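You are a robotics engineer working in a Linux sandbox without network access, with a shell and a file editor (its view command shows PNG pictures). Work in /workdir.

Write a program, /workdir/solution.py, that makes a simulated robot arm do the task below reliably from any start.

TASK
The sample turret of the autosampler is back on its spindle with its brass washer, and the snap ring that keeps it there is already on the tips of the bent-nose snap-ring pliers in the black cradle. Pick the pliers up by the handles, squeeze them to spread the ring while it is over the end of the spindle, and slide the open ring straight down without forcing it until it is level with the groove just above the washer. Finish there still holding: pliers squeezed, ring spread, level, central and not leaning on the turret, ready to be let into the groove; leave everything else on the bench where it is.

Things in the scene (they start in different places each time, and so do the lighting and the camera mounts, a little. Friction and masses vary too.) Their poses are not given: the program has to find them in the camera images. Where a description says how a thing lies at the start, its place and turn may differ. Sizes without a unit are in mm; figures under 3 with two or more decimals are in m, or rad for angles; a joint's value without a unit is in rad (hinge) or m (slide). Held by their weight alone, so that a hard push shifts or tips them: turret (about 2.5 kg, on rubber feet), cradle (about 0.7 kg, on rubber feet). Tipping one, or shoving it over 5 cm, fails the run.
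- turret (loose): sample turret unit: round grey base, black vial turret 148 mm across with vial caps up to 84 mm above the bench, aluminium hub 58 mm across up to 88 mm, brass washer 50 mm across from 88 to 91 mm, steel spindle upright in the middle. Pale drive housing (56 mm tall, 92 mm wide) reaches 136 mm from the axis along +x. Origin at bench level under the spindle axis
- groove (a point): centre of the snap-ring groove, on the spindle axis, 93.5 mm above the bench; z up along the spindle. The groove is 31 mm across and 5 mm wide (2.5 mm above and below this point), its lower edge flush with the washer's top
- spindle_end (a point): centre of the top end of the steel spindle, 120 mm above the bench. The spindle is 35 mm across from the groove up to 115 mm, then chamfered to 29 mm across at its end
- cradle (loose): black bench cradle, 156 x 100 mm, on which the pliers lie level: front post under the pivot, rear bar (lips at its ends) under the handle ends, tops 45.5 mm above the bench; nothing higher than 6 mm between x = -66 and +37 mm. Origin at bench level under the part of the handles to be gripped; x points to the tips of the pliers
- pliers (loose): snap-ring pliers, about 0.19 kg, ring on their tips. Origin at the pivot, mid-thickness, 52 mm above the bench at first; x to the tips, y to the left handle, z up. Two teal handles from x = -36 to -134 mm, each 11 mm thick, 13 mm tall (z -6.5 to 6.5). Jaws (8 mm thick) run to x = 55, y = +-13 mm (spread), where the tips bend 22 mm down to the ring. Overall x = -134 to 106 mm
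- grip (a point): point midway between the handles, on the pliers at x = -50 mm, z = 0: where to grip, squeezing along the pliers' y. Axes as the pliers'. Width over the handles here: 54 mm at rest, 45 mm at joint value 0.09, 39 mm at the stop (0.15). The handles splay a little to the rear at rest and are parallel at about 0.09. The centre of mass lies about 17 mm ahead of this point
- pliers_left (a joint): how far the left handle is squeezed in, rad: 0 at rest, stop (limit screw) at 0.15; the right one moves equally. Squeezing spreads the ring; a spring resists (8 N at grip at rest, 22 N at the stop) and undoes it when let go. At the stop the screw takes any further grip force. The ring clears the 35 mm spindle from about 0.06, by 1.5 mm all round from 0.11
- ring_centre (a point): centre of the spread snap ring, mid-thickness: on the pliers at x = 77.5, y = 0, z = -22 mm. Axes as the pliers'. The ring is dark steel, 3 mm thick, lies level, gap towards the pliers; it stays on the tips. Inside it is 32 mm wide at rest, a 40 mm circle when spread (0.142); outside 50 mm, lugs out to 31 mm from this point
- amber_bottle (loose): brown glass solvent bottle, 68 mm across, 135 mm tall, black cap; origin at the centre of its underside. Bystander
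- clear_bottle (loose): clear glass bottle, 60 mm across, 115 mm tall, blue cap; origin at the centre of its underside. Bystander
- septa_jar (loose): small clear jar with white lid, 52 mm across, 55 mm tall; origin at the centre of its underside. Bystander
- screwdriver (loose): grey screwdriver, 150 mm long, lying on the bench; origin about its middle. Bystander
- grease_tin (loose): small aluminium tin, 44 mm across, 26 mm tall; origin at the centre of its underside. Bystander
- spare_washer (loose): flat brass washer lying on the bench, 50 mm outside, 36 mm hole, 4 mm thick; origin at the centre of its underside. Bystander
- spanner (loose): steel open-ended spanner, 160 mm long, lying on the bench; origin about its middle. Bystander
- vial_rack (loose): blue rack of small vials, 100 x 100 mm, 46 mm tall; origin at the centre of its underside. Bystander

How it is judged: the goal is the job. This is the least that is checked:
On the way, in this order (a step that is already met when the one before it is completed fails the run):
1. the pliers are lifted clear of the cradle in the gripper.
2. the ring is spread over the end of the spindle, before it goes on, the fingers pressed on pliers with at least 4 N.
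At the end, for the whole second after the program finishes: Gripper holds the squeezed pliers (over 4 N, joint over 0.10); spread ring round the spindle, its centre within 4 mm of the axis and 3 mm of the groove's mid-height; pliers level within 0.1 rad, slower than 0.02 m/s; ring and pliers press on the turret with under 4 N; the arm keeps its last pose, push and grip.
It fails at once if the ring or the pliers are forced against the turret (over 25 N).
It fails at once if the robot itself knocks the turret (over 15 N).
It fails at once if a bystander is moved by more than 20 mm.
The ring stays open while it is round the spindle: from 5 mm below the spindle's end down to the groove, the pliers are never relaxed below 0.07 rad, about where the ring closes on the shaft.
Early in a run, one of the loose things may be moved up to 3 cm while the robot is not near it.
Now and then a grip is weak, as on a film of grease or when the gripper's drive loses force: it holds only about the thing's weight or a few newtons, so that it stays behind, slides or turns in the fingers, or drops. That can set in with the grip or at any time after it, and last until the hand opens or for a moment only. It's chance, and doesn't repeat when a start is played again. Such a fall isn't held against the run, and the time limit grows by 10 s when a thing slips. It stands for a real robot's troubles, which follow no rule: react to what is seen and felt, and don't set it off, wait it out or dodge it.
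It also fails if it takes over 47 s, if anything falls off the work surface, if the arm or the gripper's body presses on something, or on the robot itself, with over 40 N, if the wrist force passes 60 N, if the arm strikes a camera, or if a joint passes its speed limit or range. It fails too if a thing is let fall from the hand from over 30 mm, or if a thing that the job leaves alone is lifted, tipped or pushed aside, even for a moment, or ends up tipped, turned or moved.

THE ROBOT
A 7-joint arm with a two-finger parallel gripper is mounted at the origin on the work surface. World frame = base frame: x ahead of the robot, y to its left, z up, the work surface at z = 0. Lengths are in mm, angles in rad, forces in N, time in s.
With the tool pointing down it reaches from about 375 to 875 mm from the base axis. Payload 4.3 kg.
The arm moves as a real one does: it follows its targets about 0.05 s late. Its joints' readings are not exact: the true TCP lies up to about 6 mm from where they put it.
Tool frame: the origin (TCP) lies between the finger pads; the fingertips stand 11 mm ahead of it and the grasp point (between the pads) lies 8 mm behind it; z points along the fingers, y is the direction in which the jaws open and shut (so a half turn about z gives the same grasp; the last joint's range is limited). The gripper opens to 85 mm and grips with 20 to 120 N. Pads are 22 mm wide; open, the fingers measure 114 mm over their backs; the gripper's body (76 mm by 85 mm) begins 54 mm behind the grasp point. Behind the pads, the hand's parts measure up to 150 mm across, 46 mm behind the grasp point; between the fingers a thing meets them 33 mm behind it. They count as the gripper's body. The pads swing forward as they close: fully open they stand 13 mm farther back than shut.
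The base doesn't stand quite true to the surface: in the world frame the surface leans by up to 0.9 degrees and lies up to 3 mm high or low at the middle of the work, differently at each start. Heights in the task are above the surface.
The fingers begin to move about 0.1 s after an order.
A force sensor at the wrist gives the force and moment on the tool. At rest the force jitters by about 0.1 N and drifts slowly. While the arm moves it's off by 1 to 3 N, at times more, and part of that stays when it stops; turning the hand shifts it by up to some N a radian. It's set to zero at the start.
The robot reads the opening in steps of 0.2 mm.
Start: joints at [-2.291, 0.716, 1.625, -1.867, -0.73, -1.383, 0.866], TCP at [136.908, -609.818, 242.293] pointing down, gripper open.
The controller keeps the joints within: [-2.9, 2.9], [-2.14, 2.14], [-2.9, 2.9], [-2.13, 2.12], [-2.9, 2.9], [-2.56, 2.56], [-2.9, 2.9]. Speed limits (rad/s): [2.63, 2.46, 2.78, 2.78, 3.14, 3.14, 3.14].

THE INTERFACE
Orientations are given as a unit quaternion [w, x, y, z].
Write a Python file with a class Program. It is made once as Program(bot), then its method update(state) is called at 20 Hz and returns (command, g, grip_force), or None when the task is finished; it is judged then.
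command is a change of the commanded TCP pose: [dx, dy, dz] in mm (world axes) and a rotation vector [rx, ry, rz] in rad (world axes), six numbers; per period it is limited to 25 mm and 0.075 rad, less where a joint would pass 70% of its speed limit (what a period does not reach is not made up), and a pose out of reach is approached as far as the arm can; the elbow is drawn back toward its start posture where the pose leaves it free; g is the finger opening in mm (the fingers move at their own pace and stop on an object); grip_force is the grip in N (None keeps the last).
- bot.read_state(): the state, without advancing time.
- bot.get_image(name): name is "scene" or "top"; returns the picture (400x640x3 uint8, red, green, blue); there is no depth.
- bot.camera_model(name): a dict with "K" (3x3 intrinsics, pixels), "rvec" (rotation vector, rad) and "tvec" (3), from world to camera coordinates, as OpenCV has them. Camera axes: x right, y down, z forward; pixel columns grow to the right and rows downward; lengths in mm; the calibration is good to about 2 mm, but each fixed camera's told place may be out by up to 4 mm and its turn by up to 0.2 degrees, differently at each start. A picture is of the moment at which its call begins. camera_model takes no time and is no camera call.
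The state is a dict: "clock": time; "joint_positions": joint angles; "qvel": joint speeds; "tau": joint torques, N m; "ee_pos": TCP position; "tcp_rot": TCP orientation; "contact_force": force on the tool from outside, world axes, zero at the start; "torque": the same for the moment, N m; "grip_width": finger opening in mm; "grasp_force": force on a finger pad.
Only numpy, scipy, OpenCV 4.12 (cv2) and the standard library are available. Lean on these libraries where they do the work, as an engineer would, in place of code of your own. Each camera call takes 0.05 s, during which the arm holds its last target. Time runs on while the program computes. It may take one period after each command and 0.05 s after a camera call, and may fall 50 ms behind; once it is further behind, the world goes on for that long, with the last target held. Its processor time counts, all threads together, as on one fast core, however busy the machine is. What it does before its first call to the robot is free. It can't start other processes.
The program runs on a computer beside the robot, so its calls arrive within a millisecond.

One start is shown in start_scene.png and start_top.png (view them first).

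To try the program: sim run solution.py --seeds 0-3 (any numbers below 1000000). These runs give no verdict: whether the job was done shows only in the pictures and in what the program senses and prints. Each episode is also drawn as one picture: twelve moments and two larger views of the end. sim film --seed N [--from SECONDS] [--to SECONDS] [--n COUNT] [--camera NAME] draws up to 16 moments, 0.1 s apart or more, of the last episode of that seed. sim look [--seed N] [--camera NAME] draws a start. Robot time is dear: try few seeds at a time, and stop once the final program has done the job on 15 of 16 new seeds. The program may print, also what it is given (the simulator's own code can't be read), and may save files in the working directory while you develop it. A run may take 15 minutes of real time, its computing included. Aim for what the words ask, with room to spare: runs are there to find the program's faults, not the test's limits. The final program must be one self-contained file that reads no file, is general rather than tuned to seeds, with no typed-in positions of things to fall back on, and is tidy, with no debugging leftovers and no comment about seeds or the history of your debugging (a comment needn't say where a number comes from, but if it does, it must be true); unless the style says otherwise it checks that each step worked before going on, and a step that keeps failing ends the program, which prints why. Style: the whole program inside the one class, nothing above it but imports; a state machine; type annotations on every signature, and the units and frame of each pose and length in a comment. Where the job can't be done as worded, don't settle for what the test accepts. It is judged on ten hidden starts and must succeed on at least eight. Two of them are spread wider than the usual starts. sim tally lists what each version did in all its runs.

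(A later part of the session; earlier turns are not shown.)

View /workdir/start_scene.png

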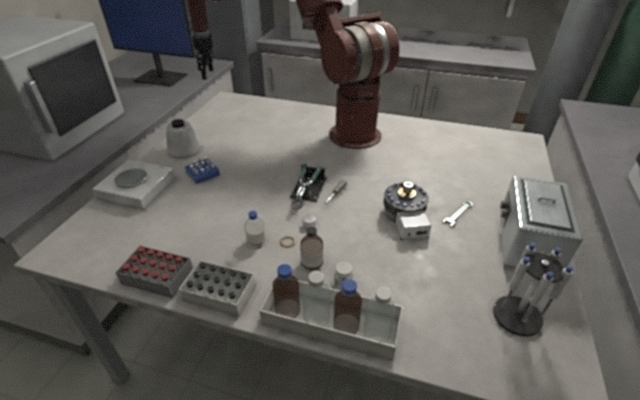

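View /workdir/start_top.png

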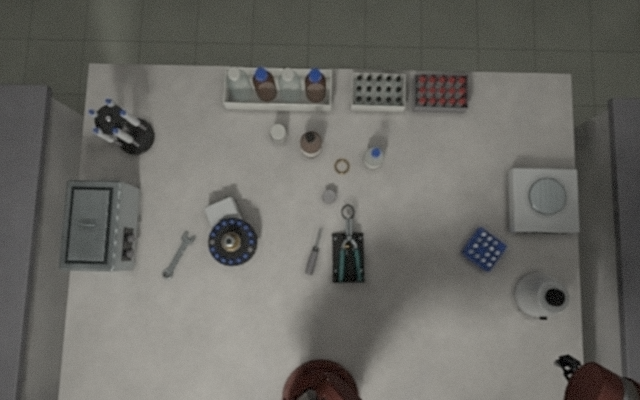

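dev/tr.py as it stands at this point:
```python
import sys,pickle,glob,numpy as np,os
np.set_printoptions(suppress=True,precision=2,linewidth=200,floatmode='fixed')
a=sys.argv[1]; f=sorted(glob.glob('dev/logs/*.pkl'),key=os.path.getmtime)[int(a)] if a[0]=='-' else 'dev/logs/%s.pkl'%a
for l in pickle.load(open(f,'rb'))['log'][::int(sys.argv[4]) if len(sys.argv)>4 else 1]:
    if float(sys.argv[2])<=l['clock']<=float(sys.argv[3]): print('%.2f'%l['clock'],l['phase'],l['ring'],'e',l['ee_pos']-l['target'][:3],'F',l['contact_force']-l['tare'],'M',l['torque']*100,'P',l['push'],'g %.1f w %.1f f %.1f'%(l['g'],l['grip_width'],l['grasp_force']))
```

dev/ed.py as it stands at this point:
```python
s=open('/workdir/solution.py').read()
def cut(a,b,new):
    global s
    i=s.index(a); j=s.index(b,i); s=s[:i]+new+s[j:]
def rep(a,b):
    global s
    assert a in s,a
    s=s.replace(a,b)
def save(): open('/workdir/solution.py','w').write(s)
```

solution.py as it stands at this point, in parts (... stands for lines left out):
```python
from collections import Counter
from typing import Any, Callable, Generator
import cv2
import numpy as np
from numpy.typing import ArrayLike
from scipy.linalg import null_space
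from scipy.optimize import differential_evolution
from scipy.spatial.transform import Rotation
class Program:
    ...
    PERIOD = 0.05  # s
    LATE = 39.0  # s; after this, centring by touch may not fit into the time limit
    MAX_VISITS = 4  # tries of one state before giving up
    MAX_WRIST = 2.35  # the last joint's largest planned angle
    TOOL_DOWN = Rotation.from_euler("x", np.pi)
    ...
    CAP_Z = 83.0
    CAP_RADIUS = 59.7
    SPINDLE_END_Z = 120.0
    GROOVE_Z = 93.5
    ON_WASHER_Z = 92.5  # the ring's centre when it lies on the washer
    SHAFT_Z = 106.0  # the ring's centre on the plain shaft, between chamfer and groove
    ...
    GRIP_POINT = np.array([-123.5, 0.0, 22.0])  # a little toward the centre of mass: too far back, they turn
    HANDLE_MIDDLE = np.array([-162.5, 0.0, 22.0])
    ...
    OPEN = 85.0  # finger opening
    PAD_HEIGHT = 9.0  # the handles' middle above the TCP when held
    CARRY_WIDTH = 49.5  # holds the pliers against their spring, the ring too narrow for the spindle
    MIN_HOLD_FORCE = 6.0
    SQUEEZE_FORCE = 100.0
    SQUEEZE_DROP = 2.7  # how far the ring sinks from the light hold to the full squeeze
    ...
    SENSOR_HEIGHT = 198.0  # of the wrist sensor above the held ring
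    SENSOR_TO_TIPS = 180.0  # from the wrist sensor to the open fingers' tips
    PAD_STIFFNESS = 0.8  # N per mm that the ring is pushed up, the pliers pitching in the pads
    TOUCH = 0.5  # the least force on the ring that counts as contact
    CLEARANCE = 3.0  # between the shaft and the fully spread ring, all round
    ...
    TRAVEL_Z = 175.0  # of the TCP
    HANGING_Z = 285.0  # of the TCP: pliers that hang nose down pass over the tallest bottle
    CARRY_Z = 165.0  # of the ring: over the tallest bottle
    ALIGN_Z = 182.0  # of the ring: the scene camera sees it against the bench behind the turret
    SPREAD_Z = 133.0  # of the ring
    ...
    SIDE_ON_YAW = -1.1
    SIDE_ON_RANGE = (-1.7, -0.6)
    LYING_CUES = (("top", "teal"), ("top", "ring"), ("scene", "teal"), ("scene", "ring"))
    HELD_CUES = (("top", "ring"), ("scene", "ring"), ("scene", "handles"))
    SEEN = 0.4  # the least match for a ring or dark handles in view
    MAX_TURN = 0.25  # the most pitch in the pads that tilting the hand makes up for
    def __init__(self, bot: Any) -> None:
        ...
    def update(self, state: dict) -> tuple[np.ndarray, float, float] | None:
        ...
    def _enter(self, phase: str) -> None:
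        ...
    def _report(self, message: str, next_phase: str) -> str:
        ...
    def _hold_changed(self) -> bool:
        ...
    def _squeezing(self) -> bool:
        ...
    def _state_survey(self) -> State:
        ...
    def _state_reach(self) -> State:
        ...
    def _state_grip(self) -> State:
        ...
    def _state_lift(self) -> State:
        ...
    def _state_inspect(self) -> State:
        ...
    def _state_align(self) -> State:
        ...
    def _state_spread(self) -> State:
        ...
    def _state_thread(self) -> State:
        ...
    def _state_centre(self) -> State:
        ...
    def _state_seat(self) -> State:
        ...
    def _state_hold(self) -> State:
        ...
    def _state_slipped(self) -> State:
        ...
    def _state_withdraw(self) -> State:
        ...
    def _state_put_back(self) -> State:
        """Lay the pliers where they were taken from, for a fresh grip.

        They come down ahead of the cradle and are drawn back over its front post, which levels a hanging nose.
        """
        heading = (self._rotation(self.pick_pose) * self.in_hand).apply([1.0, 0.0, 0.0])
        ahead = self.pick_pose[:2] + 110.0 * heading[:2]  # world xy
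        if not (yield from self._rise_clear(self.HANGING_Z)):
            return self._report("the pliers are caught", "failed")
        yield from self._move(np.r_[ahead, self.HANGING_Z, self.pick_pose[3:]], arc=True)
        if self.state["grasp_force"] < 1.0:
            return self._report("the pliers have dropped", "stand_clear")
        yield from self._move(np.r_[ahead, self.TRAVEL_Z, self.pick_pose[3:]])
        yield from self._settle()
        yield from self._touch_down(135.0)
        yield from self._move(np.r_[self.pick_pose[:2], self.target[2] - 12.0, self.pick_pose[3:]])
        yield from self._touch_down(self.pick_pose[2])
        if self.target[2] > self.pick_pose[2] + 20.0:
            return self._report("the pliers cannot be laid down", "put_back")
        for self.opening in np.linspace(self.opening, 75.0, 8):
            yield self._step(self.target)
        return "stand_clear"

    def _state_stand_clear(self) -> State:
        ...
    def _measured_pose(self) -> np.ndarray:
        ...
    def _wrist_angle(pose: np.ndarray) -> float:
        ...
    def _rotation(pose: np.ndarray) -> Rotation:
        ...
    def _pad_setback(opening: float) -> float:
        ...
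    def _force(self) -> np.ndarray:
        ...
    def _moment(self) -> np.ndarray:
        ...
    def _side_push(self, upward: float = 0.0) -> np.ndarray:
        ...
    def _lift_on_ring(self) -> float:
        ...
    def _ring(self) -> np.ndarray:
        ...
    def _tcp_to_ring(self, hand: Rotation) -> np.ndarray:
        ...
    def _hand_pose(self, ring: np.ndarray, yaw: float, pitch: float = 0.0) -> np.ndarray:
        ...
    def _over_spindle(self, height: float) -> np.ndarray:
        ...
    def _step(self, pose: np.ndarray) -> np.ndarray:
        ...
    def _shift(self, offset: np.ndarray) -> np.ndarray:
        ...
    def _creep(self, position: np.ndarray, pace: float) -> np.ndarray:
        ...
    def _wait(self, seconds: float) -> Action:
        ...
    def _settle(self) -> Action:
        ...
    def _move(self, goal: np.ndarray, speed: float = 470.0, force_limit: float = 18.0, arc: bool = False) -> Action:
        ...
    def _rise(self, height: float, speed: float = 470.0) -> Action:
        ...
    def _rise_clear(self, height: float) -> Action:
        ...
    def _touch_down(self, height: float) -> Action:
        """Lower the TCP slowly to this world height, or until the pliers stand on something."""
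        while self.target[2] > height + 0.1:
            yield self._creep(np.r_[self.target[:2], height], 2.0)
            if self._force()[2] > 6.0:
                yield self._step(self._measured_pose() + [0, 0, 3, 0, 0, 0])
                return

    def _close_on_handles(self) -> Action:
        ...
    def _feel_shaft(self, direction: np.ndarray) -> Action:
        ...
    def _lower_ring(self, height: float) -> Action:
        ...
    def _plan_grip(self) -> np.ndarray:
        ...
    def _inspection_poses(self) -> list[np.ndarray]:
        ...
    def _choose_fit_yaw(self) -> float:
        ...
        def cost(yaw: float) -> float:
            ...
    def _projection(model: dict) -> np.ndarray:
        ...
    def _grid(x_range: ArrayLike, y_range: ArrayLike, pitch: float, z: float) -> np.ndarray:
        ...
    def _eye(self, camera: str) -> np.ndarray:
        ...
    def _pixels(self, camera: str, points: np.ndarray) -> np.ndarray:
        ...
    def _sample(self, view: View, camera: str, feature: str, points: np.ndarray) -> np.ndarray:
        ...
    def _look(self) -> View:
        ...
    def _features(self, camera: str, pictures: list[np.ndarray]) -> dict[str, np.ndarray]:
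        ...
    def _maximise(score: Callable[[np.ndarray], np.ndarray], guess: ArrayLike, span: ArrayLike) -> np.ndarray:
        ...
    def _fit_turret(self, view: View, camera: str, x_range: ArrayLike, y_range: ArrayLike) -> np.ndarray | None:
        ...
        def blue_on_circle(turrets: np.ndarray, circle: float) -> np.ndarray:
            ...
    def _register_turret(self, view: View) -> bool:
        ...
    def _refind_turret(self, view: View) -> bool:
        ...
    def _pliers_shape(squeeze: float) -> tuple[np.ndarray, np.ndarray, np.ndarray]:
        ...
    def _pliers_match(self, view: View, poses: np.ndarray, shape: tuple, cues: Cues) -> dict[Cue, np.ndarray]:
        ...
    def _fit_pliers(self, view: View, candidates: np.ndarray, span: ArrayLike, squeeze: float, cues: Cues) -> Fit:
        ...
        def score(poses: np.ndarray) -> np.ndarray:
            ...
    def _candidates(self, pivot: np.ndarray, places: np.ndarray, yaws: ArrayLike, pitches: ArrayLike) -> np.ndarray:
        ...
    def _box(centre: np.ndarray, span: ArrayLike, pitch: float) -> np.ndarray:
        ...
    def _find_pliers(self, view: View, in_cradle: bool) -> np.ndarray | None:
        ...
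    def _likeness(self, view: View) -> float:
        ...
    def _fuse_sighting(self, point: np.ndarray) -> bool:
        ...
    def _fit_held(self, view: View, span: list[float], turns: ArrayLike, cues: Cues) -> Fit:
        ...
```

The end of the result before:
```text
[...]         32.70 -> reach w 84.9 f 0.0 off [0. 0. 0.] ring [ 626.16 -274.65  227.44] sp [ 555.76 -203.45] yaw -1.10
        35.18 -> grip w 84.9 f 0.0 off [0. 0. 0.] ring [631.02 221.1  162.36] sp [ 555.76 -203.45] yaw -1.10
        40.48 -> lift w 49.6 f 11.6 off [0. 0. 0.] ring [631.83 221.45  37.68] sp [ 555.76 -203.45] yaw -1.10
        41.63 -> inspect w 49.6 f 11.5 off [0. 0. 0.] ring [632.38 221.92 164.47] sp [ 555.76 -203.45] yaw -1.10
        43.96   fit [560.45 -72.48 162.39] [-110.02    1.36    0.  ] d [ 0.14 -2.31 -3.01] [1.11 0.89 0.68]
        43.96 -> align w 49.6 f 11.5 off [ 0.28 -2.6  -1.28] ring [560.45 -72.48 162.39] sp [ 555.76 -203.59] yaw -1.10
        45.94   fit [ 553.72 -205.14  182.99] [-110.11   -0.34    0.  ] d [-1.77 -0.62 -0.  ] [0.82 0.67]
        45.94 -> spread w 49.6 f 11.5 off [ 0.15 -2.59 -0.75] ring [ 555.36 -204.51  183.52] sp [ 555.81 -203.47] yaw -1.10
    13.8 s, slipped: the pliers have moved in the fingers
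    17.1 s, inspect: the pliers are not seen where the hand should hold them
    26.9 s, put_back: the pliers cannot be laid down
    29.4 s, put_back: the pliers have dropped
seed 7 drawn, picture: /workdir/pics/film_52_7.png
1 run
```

```bash
cd /workdir && python3 dev/tr.py -1 20.8 27.8 3 | cut -c1-200
```

View /workdir/pics/film_52_7.png

```text
20.90 put_back [755.72 216.93 174.25] e [-0.61 -1.94  7.09] F [-0.80  1.66  0.18] M [ 1.69 -2.52  1.40] P [0.11 0.20] g 49.5 w 49.6 f 10.2
21.05 put_back [755.49 219.22 162.19] e [-0.86  0.03  0.38] F [-0.33 -0.57 -0.57] M [ 1.28 -0.96  0.52] P [0.03 0.18] g 49.5 w 49.6 f 10.2
21.20 put_back [756.23 218.77 161.04] e [-0.15 -0.18 -0.93] F [-0.33 -0.63  0.18] M [-1.96 -1.89  0.09] P [0.08 0.01] g 49.5 w 49.6 f 10.2
21.35 put_back [757.08 222.12 163.56] e [0.64 2.86 1.06] F [-0.33  0.97  0.21] M [ 3.77 -1.35  0.32] P [0.05 0.30] g 49.5 w 49.6 f 10.2
21.50 put_back [757.14 221.59 164.43] e [0.70 2.31 1.89] F [-0.85  0.18  0.85] M [ 1.36 -1.24  0.45] P [0.04 0.18] g 49.5 w 49.6 f 10.2
21.65 put_back [756.61 219.27 162.61] e [0.22 0.24 0.44] F [-0.22  0.09 -0.27] M [ 0.37 -1.06  0.53] P [0.04 0.13] g 49.5 w 49.6 f 10.2
21.80 put_back [756.59 218.67 162.24] e [ 0.20 -0.28  0.16] F [-0.29 -0.16  0.17] M [ 0.05 -1.91 -0.08] P [0.08 0.12] g 49.5 w 49.6 f 10.2
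21.95 put_back [756.81 218.79 161.73] e [ 0.41 -0.11  5.53] F [-0.53  0.98 -0.03] M [ 4.28 -1.56  0.04] P [-0.00  0.20] g 49.5 w 49.6 f 10.2
22.10 put_back [756.20 217.88 155.56] e [-0.19 -1.24  5.46] F [ 0.04 -0.42  0.44] M [-1.27 -0.27  0.58] P [-0.07 -0.08] g 49.5 w 49.6 f 10.2
22.25 put_back [756.19 218.18 148.16] e [-0.18 -0.81  4.22] F [0.31 0.19 0.07] M [ 2.12 -1.80  0.65] P [0.01 0.09] g 49.5 w 49.6 f 10.2
22.40 put_back [757.15 216.01 142.16] e [ 0.00  0.00 -3.00] F [ 0.68 -0.10 24.48] M [ 2.57 15.65 -0.39] P [-0.87  0.12] g 49.5 w 49.6 f 12.6
22.55 put_back [757.94 216.17 142.21] e [ 1.00  0.08 -3.21] F [-0.35 -0.28  4.42] M [-12.74   5.26   0.90] P [-0.35 -0.66] g 49.5 w 49.6 f 10.8
22.70 put_back [757.37 217.02 143.17] e [ 1.97  0.64 -2.03] F [ 0.34  0.39 -0.50] M [ 1.20 -1.92  0.38] P [0.01 0.05] g 49.5 w 49.6 f 10.5
22.85 put_back [755.08 217.18 143.98] e [ 3.32  0.89 -0.63] F [-0.18  1.11  0.15] M [ 1.83 -2.45  0.63] P [0.04 0.08] g 49.5 w 49.6 f 10.5
23.00 put_back [749.50 214.68 143.95] e [ 3.83 -1.77  0.18] F [-0.69 -0.19 -0.33] M [-1.97 -1.86  1.17] P [ 0.01 -0.11] g 49.5 w 49.6 f 10.5
23.15 put_back [742.82 215.38 143.83] e [ 5.60 -1.40  0.82] F [-0.22  1.15 -0.14] M [ 2.48 -4.26  0.44] P [0.13 0.11] g 49.5 w 49.6 f 10.6
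23.30 put_back [733.62 216.25 143.09] e [ 6.94 -1.01  1.17] F [-0.48 -0.25 -0.97] M [ 0.27 -1.97  0.60] P [ 0.02 -0.00] g 49.5 w 49.6 f 10.6
23.45 put_back [722.37 217.04 141.89] e [ 7.74 -0.77  1.26] F [0.38 0.36 3.28] M [-7.21  0.19  0.33] P [-0.09 -0.38] g 49.5 w 49.6 f 11.3
23.60 put_back [710.02 217.67 140.81] e [ 8.24 -0.71  1.52] F [-0.03 -0.34  6.84] M [-23.13   4.59  -0.13] P [-0.31 -1.18] g 49.5 w 49.6 f 11.8
23.75 put_back [696.84 218.19 139.12] e [ 7.90 -0.76  1.27] F [0.68 0.51 0.57] M [ -4.12 -12.44  -0.11] P [ 0.55 -0.22] g 49.5 w 49.6 f 11.4
23.90 put_back [684.08 218.72 137.55] e [ 7.19 -0.76  1.05] F [ 0.38  0.19 -0.94] M [-0.70 -9.68  0.65] P [ 0.41 -0.05] g 49.5 w 49.6 f 11.5
24.05 put_back [672.57 219.45 136.42] e [ 6.22 -0.52  1.04] F [ 0.63  0.38 -0.42] M [ -0.46 -10.19   0.64] P [ 0.43 -0.04] g 49.5 w 49.6 f 11.5
24.20 put_back [662.73 220.18 135.44] e [ 4.86 -0.23  0.98] F [ 1.01 -0.59  0.98] M [ -3.04 -10.72   0.39] P [ 0.46 -0.17] g 49.5 w 49.6 f 11.4
24.35 put_back [655.68 221.55 135.83] e [3.86 0.76 1.86] F [0.48 0.11 0.99] M [ 4.55 -8.95  0.96] P [0.37 0.22] g 49.5 w 49.6 f 11.4
24.50 put_back [651.16 218.25 134.48] e [ 2.98 -1.86  1.01] F [0.27 0.31 0.19] M [ 3.59 -8.45  1.33] P [0.34 0.17] g 49.5 w 49.6 f 11.4
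24.65 put_back [648.35 217.84 134.29] e [ 1.70 -2.27  0.88] F [-0.04  0.06  0.33] M [-5.42 -9.94  0.07] P [ 0.42 -0.29] g 49.5 w 49.6 f 11.2
24.80 put_back [646.98 220.56 134.72] e [ 0.55 -0.13  1.23] F [0.35 0.52 0.84] M [  3.82 -13.37  -0.45] P [0.59 0.18] g 49.5 w 49.6 f 11.5
24.95 put_back [646.79 221.93 133.71] e [0.36 0.97 6.26] F [ 0.48 -0.18  1.39] M [-4.13 -7.88 -0.93] P [ 0.32 -0.22] g 49.5 w 49.6 f 11.5
25.10 put_back [645.57 220.09 125.27] e [-0.79 -0.23  4.40] F [-0.11  0.12 -0.43] M [ 4.32 -5.64  1.67] P [0.20 0.20] g 49.5 w 49.6 f 11.4
25.25 put_back [645.97 218.94 118.70] e [-0.41 -1.51  3.68] F [-0.19  0.21  1.55] M [-3.72 -5.70 -0.01] P [ 0.21 -0.20] g 49.5 w 49.6 f 11.3
25.40 put_back [646.10 221.44 113.51] e [-0.30  0.58  4.34] F [ 0.50 -0.18  1.07] M [ 0.19 -3.86 -0.42] P [ 0.11 -0.00] g 49.5 w 49.6 f 11.2
25.55 put_back [646.37 220.80 107.34] e [-0.03  0.01  4.15] F [ 0.30 -0.57  0.23] M [  1.67 -10.37   0.42] P [0.44 0.07] g 49.5 w 49.6 f 11.1
25.70 put_back [646.42 220.28 101.18] e [ 0.02 -0.44  4.01] F [0.70 0.10 0.82] M [  0.30 -10.48   0.27] P [0.45 0.00] g 49.5 w 49.6 f 11.1
25.85 put_back [646.48 220.63  95.34] e [ 0.08 -0.16  4.13] F [0.18 0.52 0.12] M [  0.16 -10.16   0.32] P [ 0.43 -0.01] g 49.5 w 49.6 f 11.1
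26.00 put_back [646.44 220.65  89.30] e [ 0.04 -0.15  4.11] F [ 0.10  0.18 -0.27] M [ 0.59 -1.79  0.22] P [0.01 0.02] g 49.5 w 49.6 f 11.1
26.15 put_back [646.47 220.68  83.29] e [ 0.07 -0.22  4.09] F [ 0.01 -0.34  0.46] M [ 1.06 -1.62  0.57] P [0.00 0.04] g 49.5 w 49.6 f 10.9
26.30 put_back [646.48 220.89  77.31] e [ 0.08 -0.19  4.10] F [-1.03 -0.06  0.40] M [ 0.50 -1.53  0.41] P [-0.00  0.01] g 49.5 w 49.6 f 10.2
26.45 put_back [646.49 220.72  71.31] e [ 0.09 -0.20  4.11] F [-0.30  0.40  0.01] M [0.61 1.09 0.71] P [-0.14  0.02] g 49.5 w 49.6 f 7.3
26.60 put_back [646.50 220.67  65.32] e [ 0.09 -0.19  4.11] F [-0.02  0.23  3.26] M [3.01 1.87 0.28] P [-0.18  0.14] g 49.5 w 49.6 f 0.1
26.75 put_back [646.57 220.67  59.40] e [ 0.17 -0.16  4.17] F [-0.25  0.27  2.28] M [0.42 1.16 0.32] P [-0.14  0.01] g 49.5 w 49.4 f 0.0
26.90 put_back [646.49 220.21  53.76] e [-0.10 -0.45 -4.68] F [ 2.88 -4.10  9.51] M [-101.48  -43.79   10.88] P [ 2.13 -5.14] g 49.5 w 49.4 f 4.3
27.05 put_back [645.56 222.62  56.59] e [-1.04  1.59 -5.85] F [0.31 0.11 1.41] M [ 2.27  0.36 -0.04] P [-0.10  0.10] g 49.5 w 49.4 f 0.0
27.20 put_back [643.47 222.55  62.98] e [ -3.09   1.10 -13.51] F [ 0.15 -0.66  0.68] M [0.02 0.89 0.15] P [-0.13 -0.01] g 49.5 w 49.4 f 0.0
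27.35 put_back [641.57 220.30  80.59] e [ -4.95  -1.04 -21.79] F [-0.04  0.21  0.60] M [0.09 1.57 0.20] P [-0.16 -0.01] g 49.5 w 49.4 f 0.0
27.50 put_back [642.67 220.34 111.80] e [ -3.88  -0.99 -26.50] F [-1.58  1.33  1.00] M [0.75 1.09 0.95] P [-0.14  0.02] g 49.5 w 49.4 f 0.0
27.65 put_back [643.03 220.53 150.56] e [ -3.54  -0.80 -27.66] F [-0.13 -0.46 -0.78] M [0.46 1.19 0.80] P [-0.14  0.01] g 49.5 w 49.4 f 0.0
27.80 put_back [643.74 220.55 191.74] e [ -2.86  -0.68 -24.41] F [-0.77  0.24  3.96] M [1.39 1.60 0.90] P [-0.16  0.06] g 49.5 w 49.4 f 0.0
```

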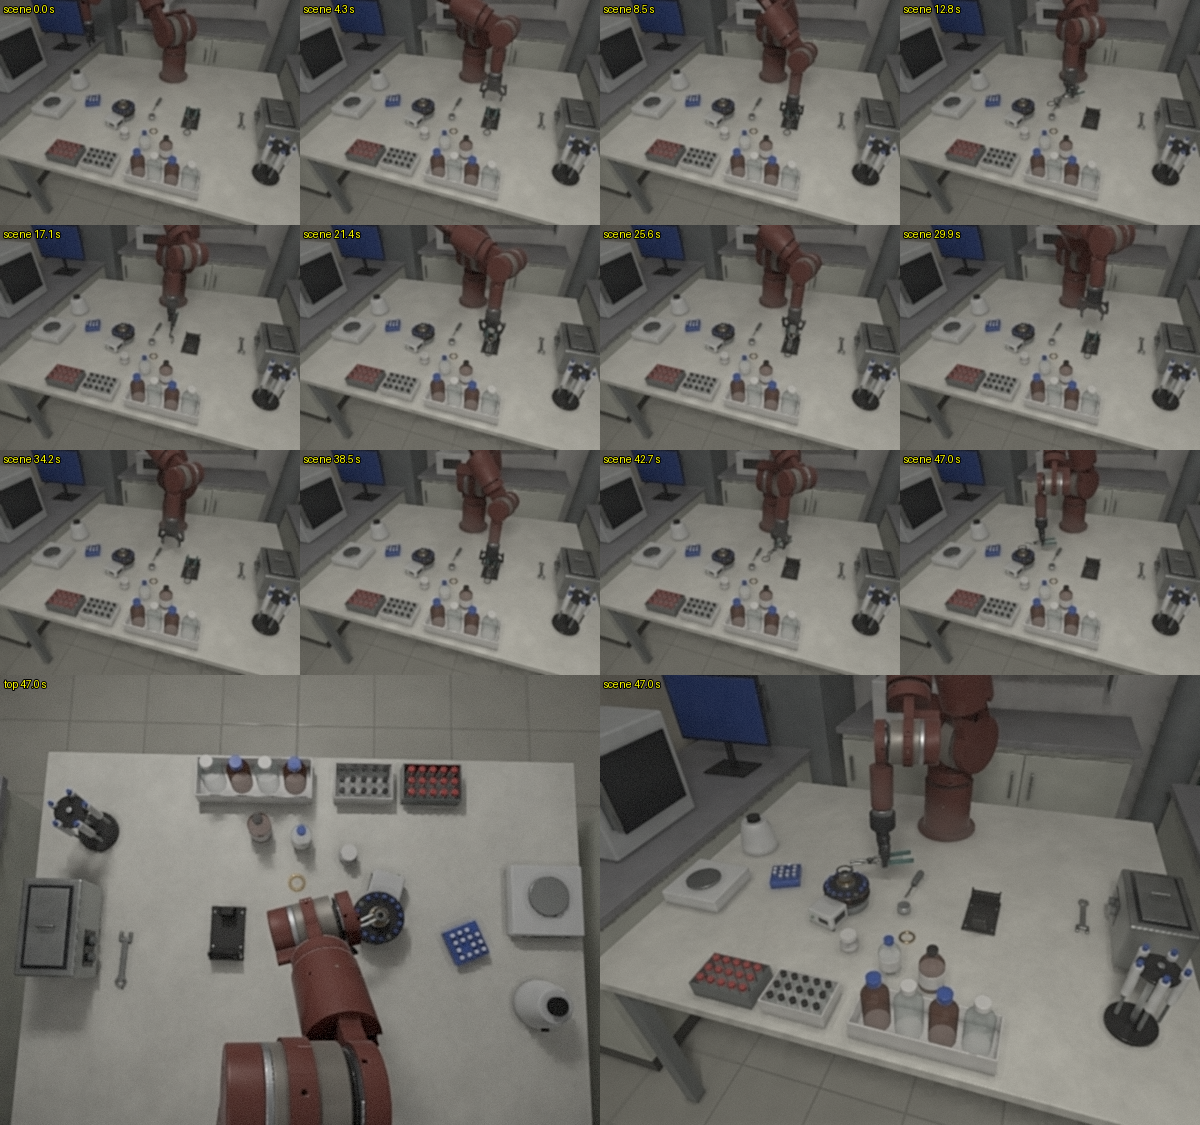

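```bash
cd /workdir && cat > /tmp/e.py <<'E'
import sys; sys.path.insert(0,'/workdir/dev')
from ed import *
rep('''        if self.target[2] > self.pick_pose[2] + 20.0:
''','''        if self.target[2] > self.pick_pose[2] + 20.0 and self.state["grasp_force"] > 1.0:
''')
rep('''or until the pliers stand on something."""
        while self.target[2] > height + 0.1:''','''or until the pliers stand on something or leave the fingers."""
        while self.target[2] > height + 0.1 and self.state["grasp_force"] > 1.0:''')
save()
E
python3 /tmp/e.py; awk 'length>120{print FILENAME": "FNR}' solution.py; python3 -m pyflakes solution.py 2>&1 | head; for n in $(grep -oE "def _[a-z_]+" solution.py | cut -c5-) $(grep -oE "^    [A-Z_]+ =" solution.py | tr -d ' ='); do c=$(grep -c "$n\b" solution.py); [ $c -lt 2 ] && echo "once: $n"; done; md5sum solution.py; sim run solution.py --seeds 200-207
```

```text
once: __init__
once: _state_survey
once: _state_reach
once: _state_grip
once: _state_lift
once: _state_inspect
once: _state_align
once: _state_spread
once: _state_thread
once: _state_centre
once: _state_seat
once: _state_hold
once: _state_slipped
once: _state_withdraw
once: _state_put_back
once: _state_stand_clear
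ddeeab9afe49ff7af494cac81f1b31da  solution.py
seed 200: ran (27.08 s, 0.63 s of it while the program computed)
  peaks (forces smoothed over 0.04 s; joint_speed as a share of its limit): {'wrist_N': 9.46, 'joint_speed': 0.5}
  printed:
    25.8 s, hold: the ring is held spread, level with the groove
seed 201: ran (29.59 s, 0.64 s of it while the program computed)
  peaks (forces smoothed over 0.04 s; joint_speed as a share of its limit): {'wrist_N': 3.98, 'joint_speed': 0.63}
  printed:
    28.3 s, hold: the ring is held spread, level with the groove
seed 202: ran (27.53 s, 0.63 s of it while the program computed)
  peaks (forces smoothed over 0.04 s; joint_speed as a share of its limit): {'wrist_N': 7.46, 'joint_speed': 0.71}
  printed:
    26.2 s, hold: the ring is held spread, level with the groove
seed 203: ran (29.27 s, 0.62 s of it while the program computed)
  peaks (forces smoothed over 0.04 s; joint_speed as a share of its limit): {'wrist_N': 4.39, 'joint_speed': 0.7}
  printed:
    28.0 s, hold: the ring is held spread, level with the groove
seed 204: ran (27.8 s, 0.5 s of it while the program computed)
  peaks (forces smoothed over 0.04 s; joint_speed as a share of its limit): {'wrist_N': 5.37, 'joint_speed': 0.57}
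  printed:
    26.5 s, hold: the ring is held spread, level with the groove
seed 205: ran (29.69 s, 0.69 s of it while the program computed)
  peaks (forces smoothed over 0.04 s; joint_speed as a share of its limit): {'wrist_N': 4.79, 'joint_speed': 0.64}
  printed:
    28.4 s, hold: the ring is held spread, level with the groove
seed 206: ran (29.34 s, 0.59 s of it while the program computed)
  peaks (forces smoothed over 0.04 s; joint_speed as a share of its limit): {'wrist_N': 3.03, 'joint_speed': 0.48}
  printed:
    28.0 s, hold: the ring is held spread, level with the groove
seed 207: ran (28.28 s, 0.48 s of it while the program computed)
  peaks (forces smoothed over 0.04 s; joint_speed as a share of its limit): {'wrist_N': 18.89, 'joint_speed': 0.44}
  printed:
    27.0 s, hold: the ring is held spread, level with the groove
seed 200 drawn, picture: /workdir/pics/film_60_200.png
seed 201 drawn, picture: /workdir/pics/film_60_201.png
seed 202 drawn, picture: /workdir/pics/film_60_202.png
seed 203 drawn, picture: /workdir/pics/film_60_203.png
seed 204 drawn, picture: /workdir/pics/film_60_204.png
seed 205 drawn, picture: /workdir/pics/film_60_205.png
seed 206 drawn, picture: /workdir/pics/film_60_206.png
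seed 207 drawn, picture: /workdir/pics/film_60_207.png
8 run
```

```bash
cd /workdir && sim run solution.py --seeds 208-215
```

```text
seed 208: ran (27.47 s, 0.82 s of it while the program computed)
  peaks (forces smoothed over 0.04 s; joint_speed as a share of its limit): {'wrist_N': 10.61, 'joint_speed': 0.54}
  printed:
    26.2 s, hold: the ring is held spread, level with the groove
seed 209: ran (28.29 s, 0.64 s of it while the program computed)
  peaks (forces smoothed over 0.04 s; joint_speed as a share of its limit): {'wrist_N': 4.96, 'joint_speed': 0.49}
  printed:
    27.0 s, hold: the ring is held spread, level with the groove
seed 210: ran (30.01 s, 0.56 s of it while the program computed)
  peaks (forces smoothed over 0.04 s; joint_speed as a share of its limit): {'wrist_N': 6.01, 'joint_speed': 0.66}
  printed:
    28.4 s, hold: the ring is not yet in place and free
    28.7 s, hold: the ring is held spread, level with the groove
seed 211: ran (26.92 s, 0.42 s of it while the program computed)
  peaks (forces smoothed over 0.04 s; joint_speed as a share of its limit): {'wrist_N': 6.88, 'joint_speed': 0.53}
  printed:
    25.6 s, hold: the ring is held spread, level with the groove
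seed 212: ran (29.37 s, 0.52 s of it while the program computed)
  peaks (forces smoothed over 0.04 s; joint_speed as a share of its limit): {'wrist_N': 3.86, 'joint_speed': 0.58}
  printed:
    28.1 s, hold: the ring is held spread, level with the groove
seed 213: ran (32.99 s, 0.94 s of it while the program computed)
  peaks (forces smoothed over 0.04 s; joint_speed as a share of its limit): {'wrist_N': 5.4, 'joint_speed': 0.45}
  printed:
    16.3 s, align: the sighting does not bear out the inspection
    31.7 s, hold: the ring is held spread, level with the groove
seed 214: ran (29.09 s, 0.54 s of it while the program computed)
  peaks (forces smoothed over 0.04 s; joint_speed as a share of its limit): {'wrist_N': 10.87, 'joint_speed': 0.6}
  printed:
    27.8 s, hold: the ring is held spread, level with the groove
seed 215: ran (29.97 s, 0.62 s of it while the program computed)
  peaks (forces smoothed over 0.04 s; joint_speed as a share of its limit): {'wrist_N': 4.51, 'joint_speed': 0.69}
  printed:
    28.7 s, hold: the ring is held spread, level with the groove
seed 208 drawn, picture: /workdir/pics/film_68_208.png
seed 209 drawn, picture: /workdir/pics/film_68_209.png
seed 210 drawn, picture: /workdir/pics/film_68_210.png
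seed 211 drawn, picture: /workdir/pics/film_68_211.png
seed 212 drawn, picture: /workdir/pics/film_68_212.png
seed 213 drawn, picture: /workdir/pics/film_68_213.png
seed 214 drawn, picture: /workdir/pics/film_68_214.png
seed 215 drawn, picture: /workdir/pics/film_68_215.png
8 run
```

```bash
cd /workdir && python3 - <<'E'
import cv2,glob,numpy as np
T=[]
for s in range(200,216):
    J=cv2.imread(glob.glob(f'pics/film_*_{s}.png')[0]); S=J[675:,600:]
    f=cv2.GaussianBlur(S.astype(np.float32),(0,0),1); b=f[...,0]-np.maximum(f[...,1],f[...,2]); g=f.mean(2); m=np.median(g[150:330,150:480])
    sc=cv2.GaussianBlur(((g<0.45*m)&(b>0)).astype(np.float32),(0,0),9)*cv2.GaussianBlur((f[...,2]-f[...,0]>-4).astype(np.float32),(0,0),5)
    sc[:165]=0; sc[275:]=0; sc[:,:170]=0; sc[:,470:]=0
    v,u=np.unravel_index(sc.argmax(),sc.shape)
    c=cv2.resize(S[v-62:v+38,u-45:u+85],None,fx=3.6,fy=3.6,interpolation=cv2.INTER_CUBIC).astype(np.float32)*190/m
    c=np.clip(c,0,255).astype(np.uint8); cv2.putText(c,str(s),(5,25),0,.8,(0,0,255),2); T.append(c)
cv2.imwrite('dev/a.png',np.vstack([np.hstack(T[i:i+4]) for i in range(0,16,4)]))
E
sim tally | tail -40; md5sum solution.py; wc -l solution.py
```

View /workdir/dev/a.png

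```text
versions 1-10: 32 runs
version 11, dev/run.py: 1 runs, on seeds 7; peak wrist force 6 N, highest fall 0 mm, largest shift of a thing to be left alone 0 mm
version 12, dev/run.py: 1 runs, on seeds 0; peak wrist force 9 N, highest fall 0 mm, largest shift of a thing to be left alone 0 mm
version 13, dev/run.py: 1 runs, on seeds 7; peak wrist force 34 N, highest fall 0 mm, largest shift of a thing to be left alone 0 mm
version 14, dev/run.py: 1 runs, on seeds 7; peak wrist force 7 N, highest fall 0 mm, largest shift of a thing to be left alone 0 mm
version 15, dev/run.py: 1 runs, on seeds 7; peak wrist force 12 N, highest fall 0 mm, largest shift of a thing to be left alone 0 mm
version 16, solution.py: 8 runs, on seeds 100-107; peak wrist force 24 N, highest fall 0 mm, largest shift of a thing to be left alone 0 mm
version 17, dev/run.py: 2 runs, on seeds 100,103; peak wrist force 24 N, highest fall 0 mm, largest shift of a thing to be left alone 0 mm
version 18, dev/run.py: 2 runs, on seeds 100,103; peak wrist force 28 N, highest fall 0 mm, largest shift of a thing to be left alone 0 mm
version 19, dev/run.py: 1 runs, on seeds 7; peak wrist force 8 N, highest fall 30 mm, largest shift of a thing to be left alone 0 mm
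version 20, dev/run.py: 1 runs, on seeds 7; peak wrist force 67 N, highest fall 10 mm, largest shift of a thing to be left alone 0 mm
version 21, dev/run.py: 1 runs, on seeds 7; peak wrist force 21 N, highest fall 0 mm, largest shift of a thing to be left alone 0 mm
version 22, solution.py as it stands: 16 runs, on seeds 200-215; peak wrist force 19 N, highest fall 0 mm, largest shift of a thing to be left alone 0 mm
ddeeab9afe49ff7af494cac81f1b31da  solution.py
837 solution.py
```

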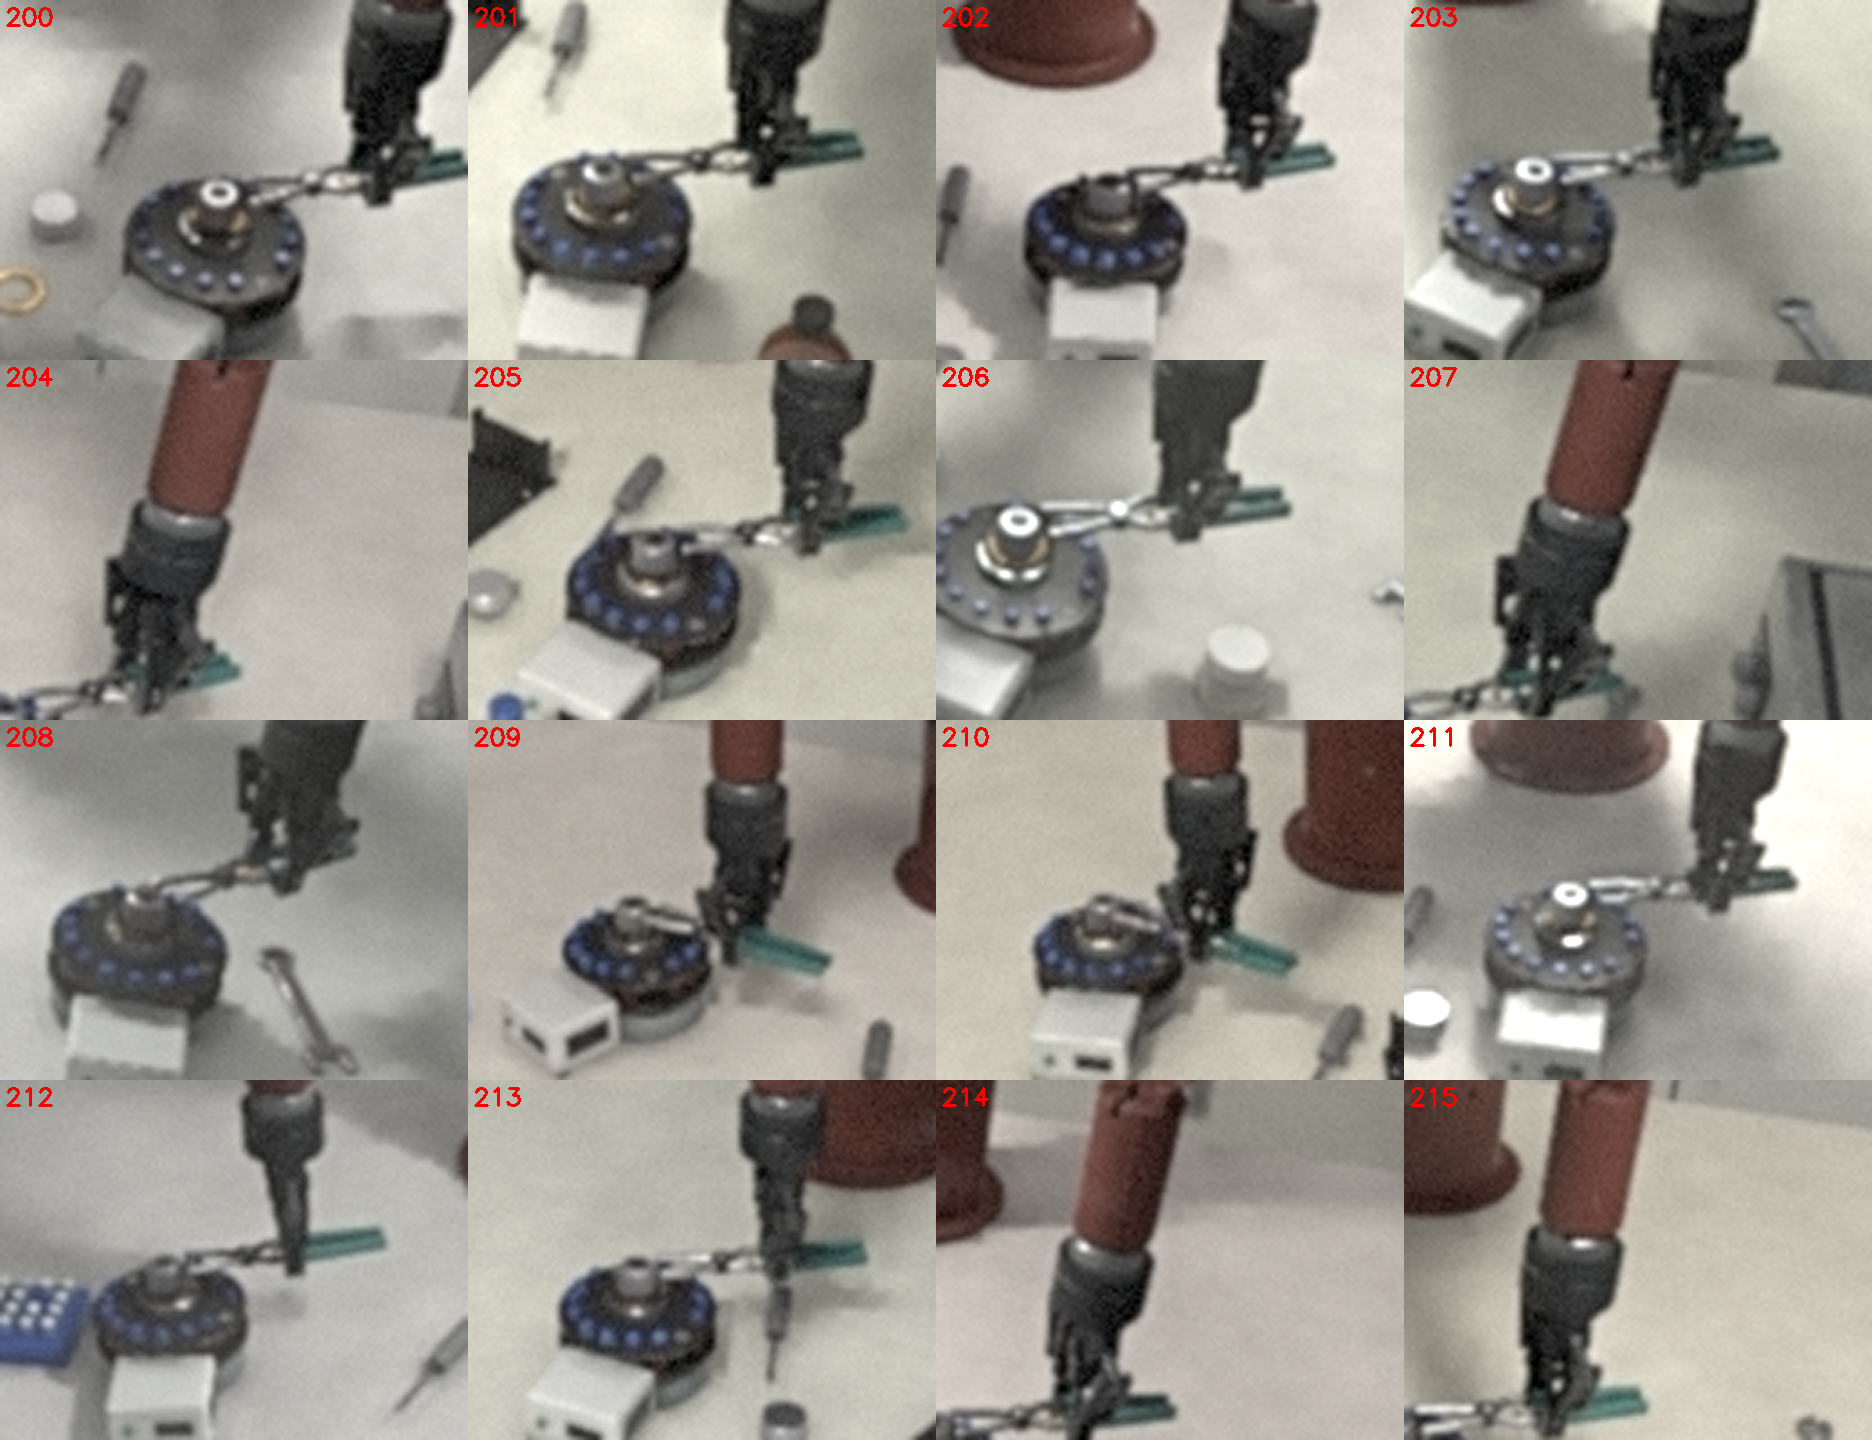

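```bash
cd /workdir && python3 - <<'E'
import cv2,glob,numpy as np
T=[]
for s in (204,207,214,215):
    S=cv2.imread(glob.glob(f'pics/film_*_{s}.png')[0])[675:,600:]; m=np.median(S[150:330,150:480])
    c=np.clip(cv2.resize(S[150:300,300:520],None,fx=3.6,fy=3.6,interpolation=cv2.INTER_CUBIC)*(190/m),0,255).astype(np.uint8); cv2.putText(c,str(s),(5,25),0,.8,(0,0,255),2); T.append(c)
cv2.imwrite('dev/a.png',np.vstack([np.hstack(T[:2]),np.hstack(T[2:])]))
E
grep -nE "open\(|pickle|seed|TODO|debug" solution.py; head -12 solution.py
```

View /workdir/dev/a.png

```text
from collections import Counter
from typing import Any, Callable, Generator

import cv2
import numpy as np
from numpy.typing import ArrayLike
from scipy.linalg import null_space
from scipy.optimize import differential_evolution
from scipy.spatial.transform import Rotation


class Program:
```

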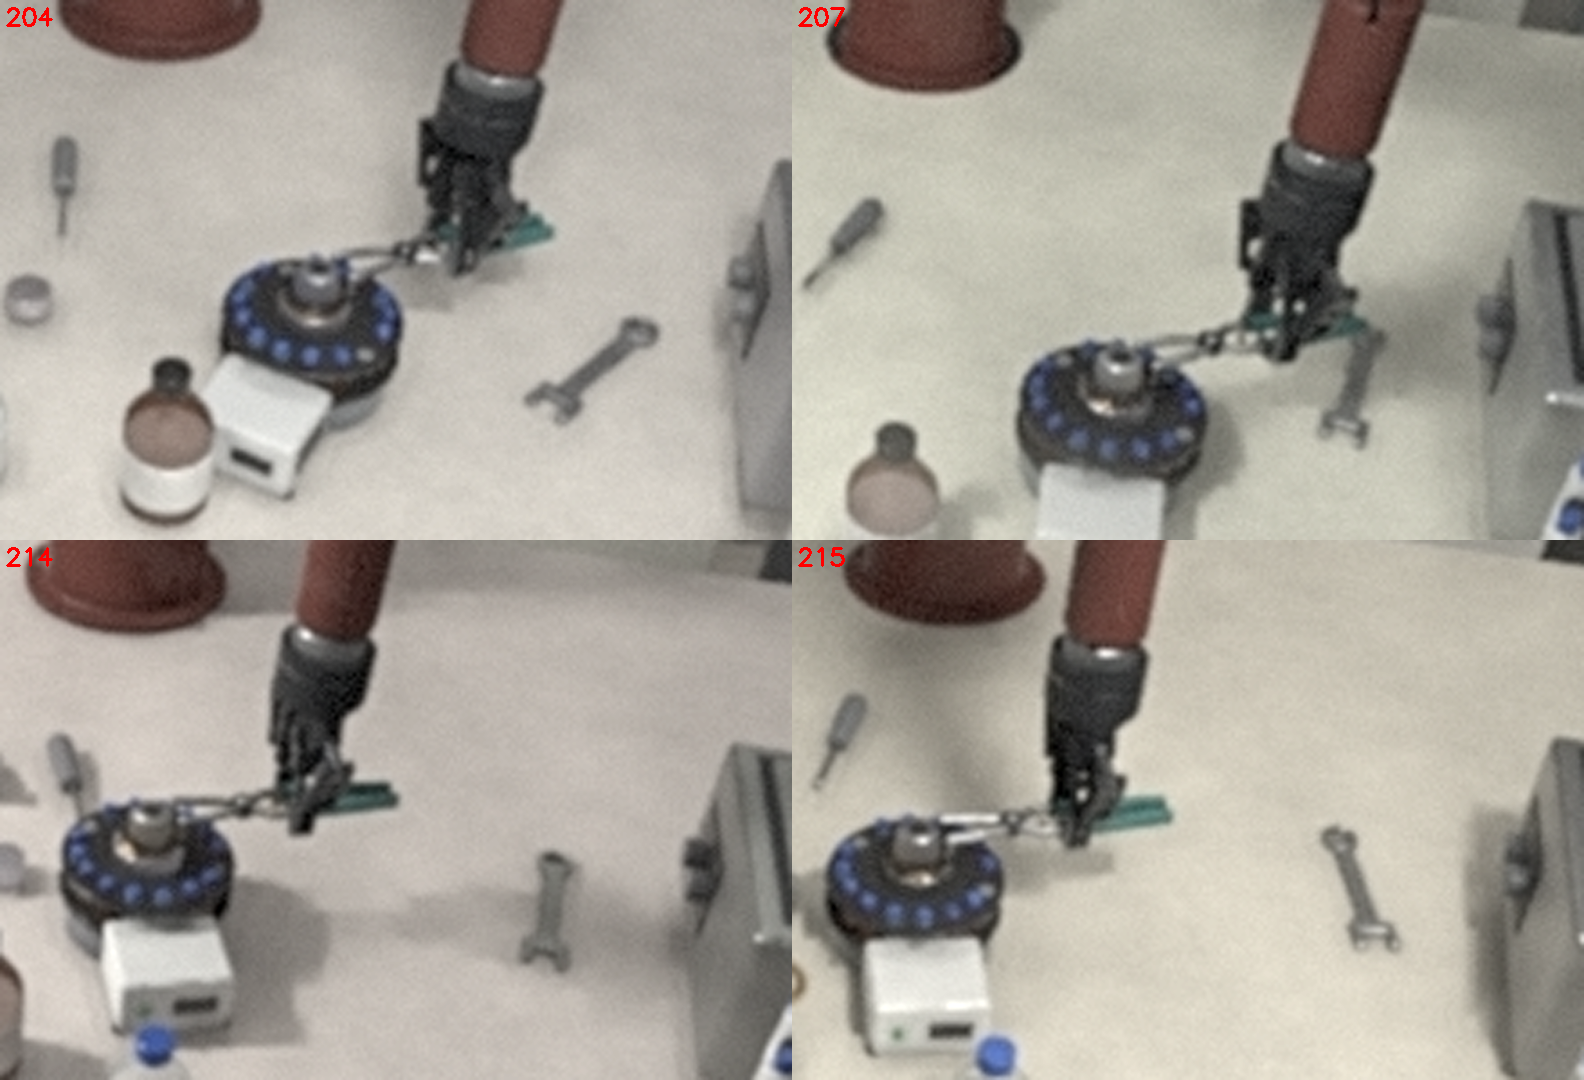

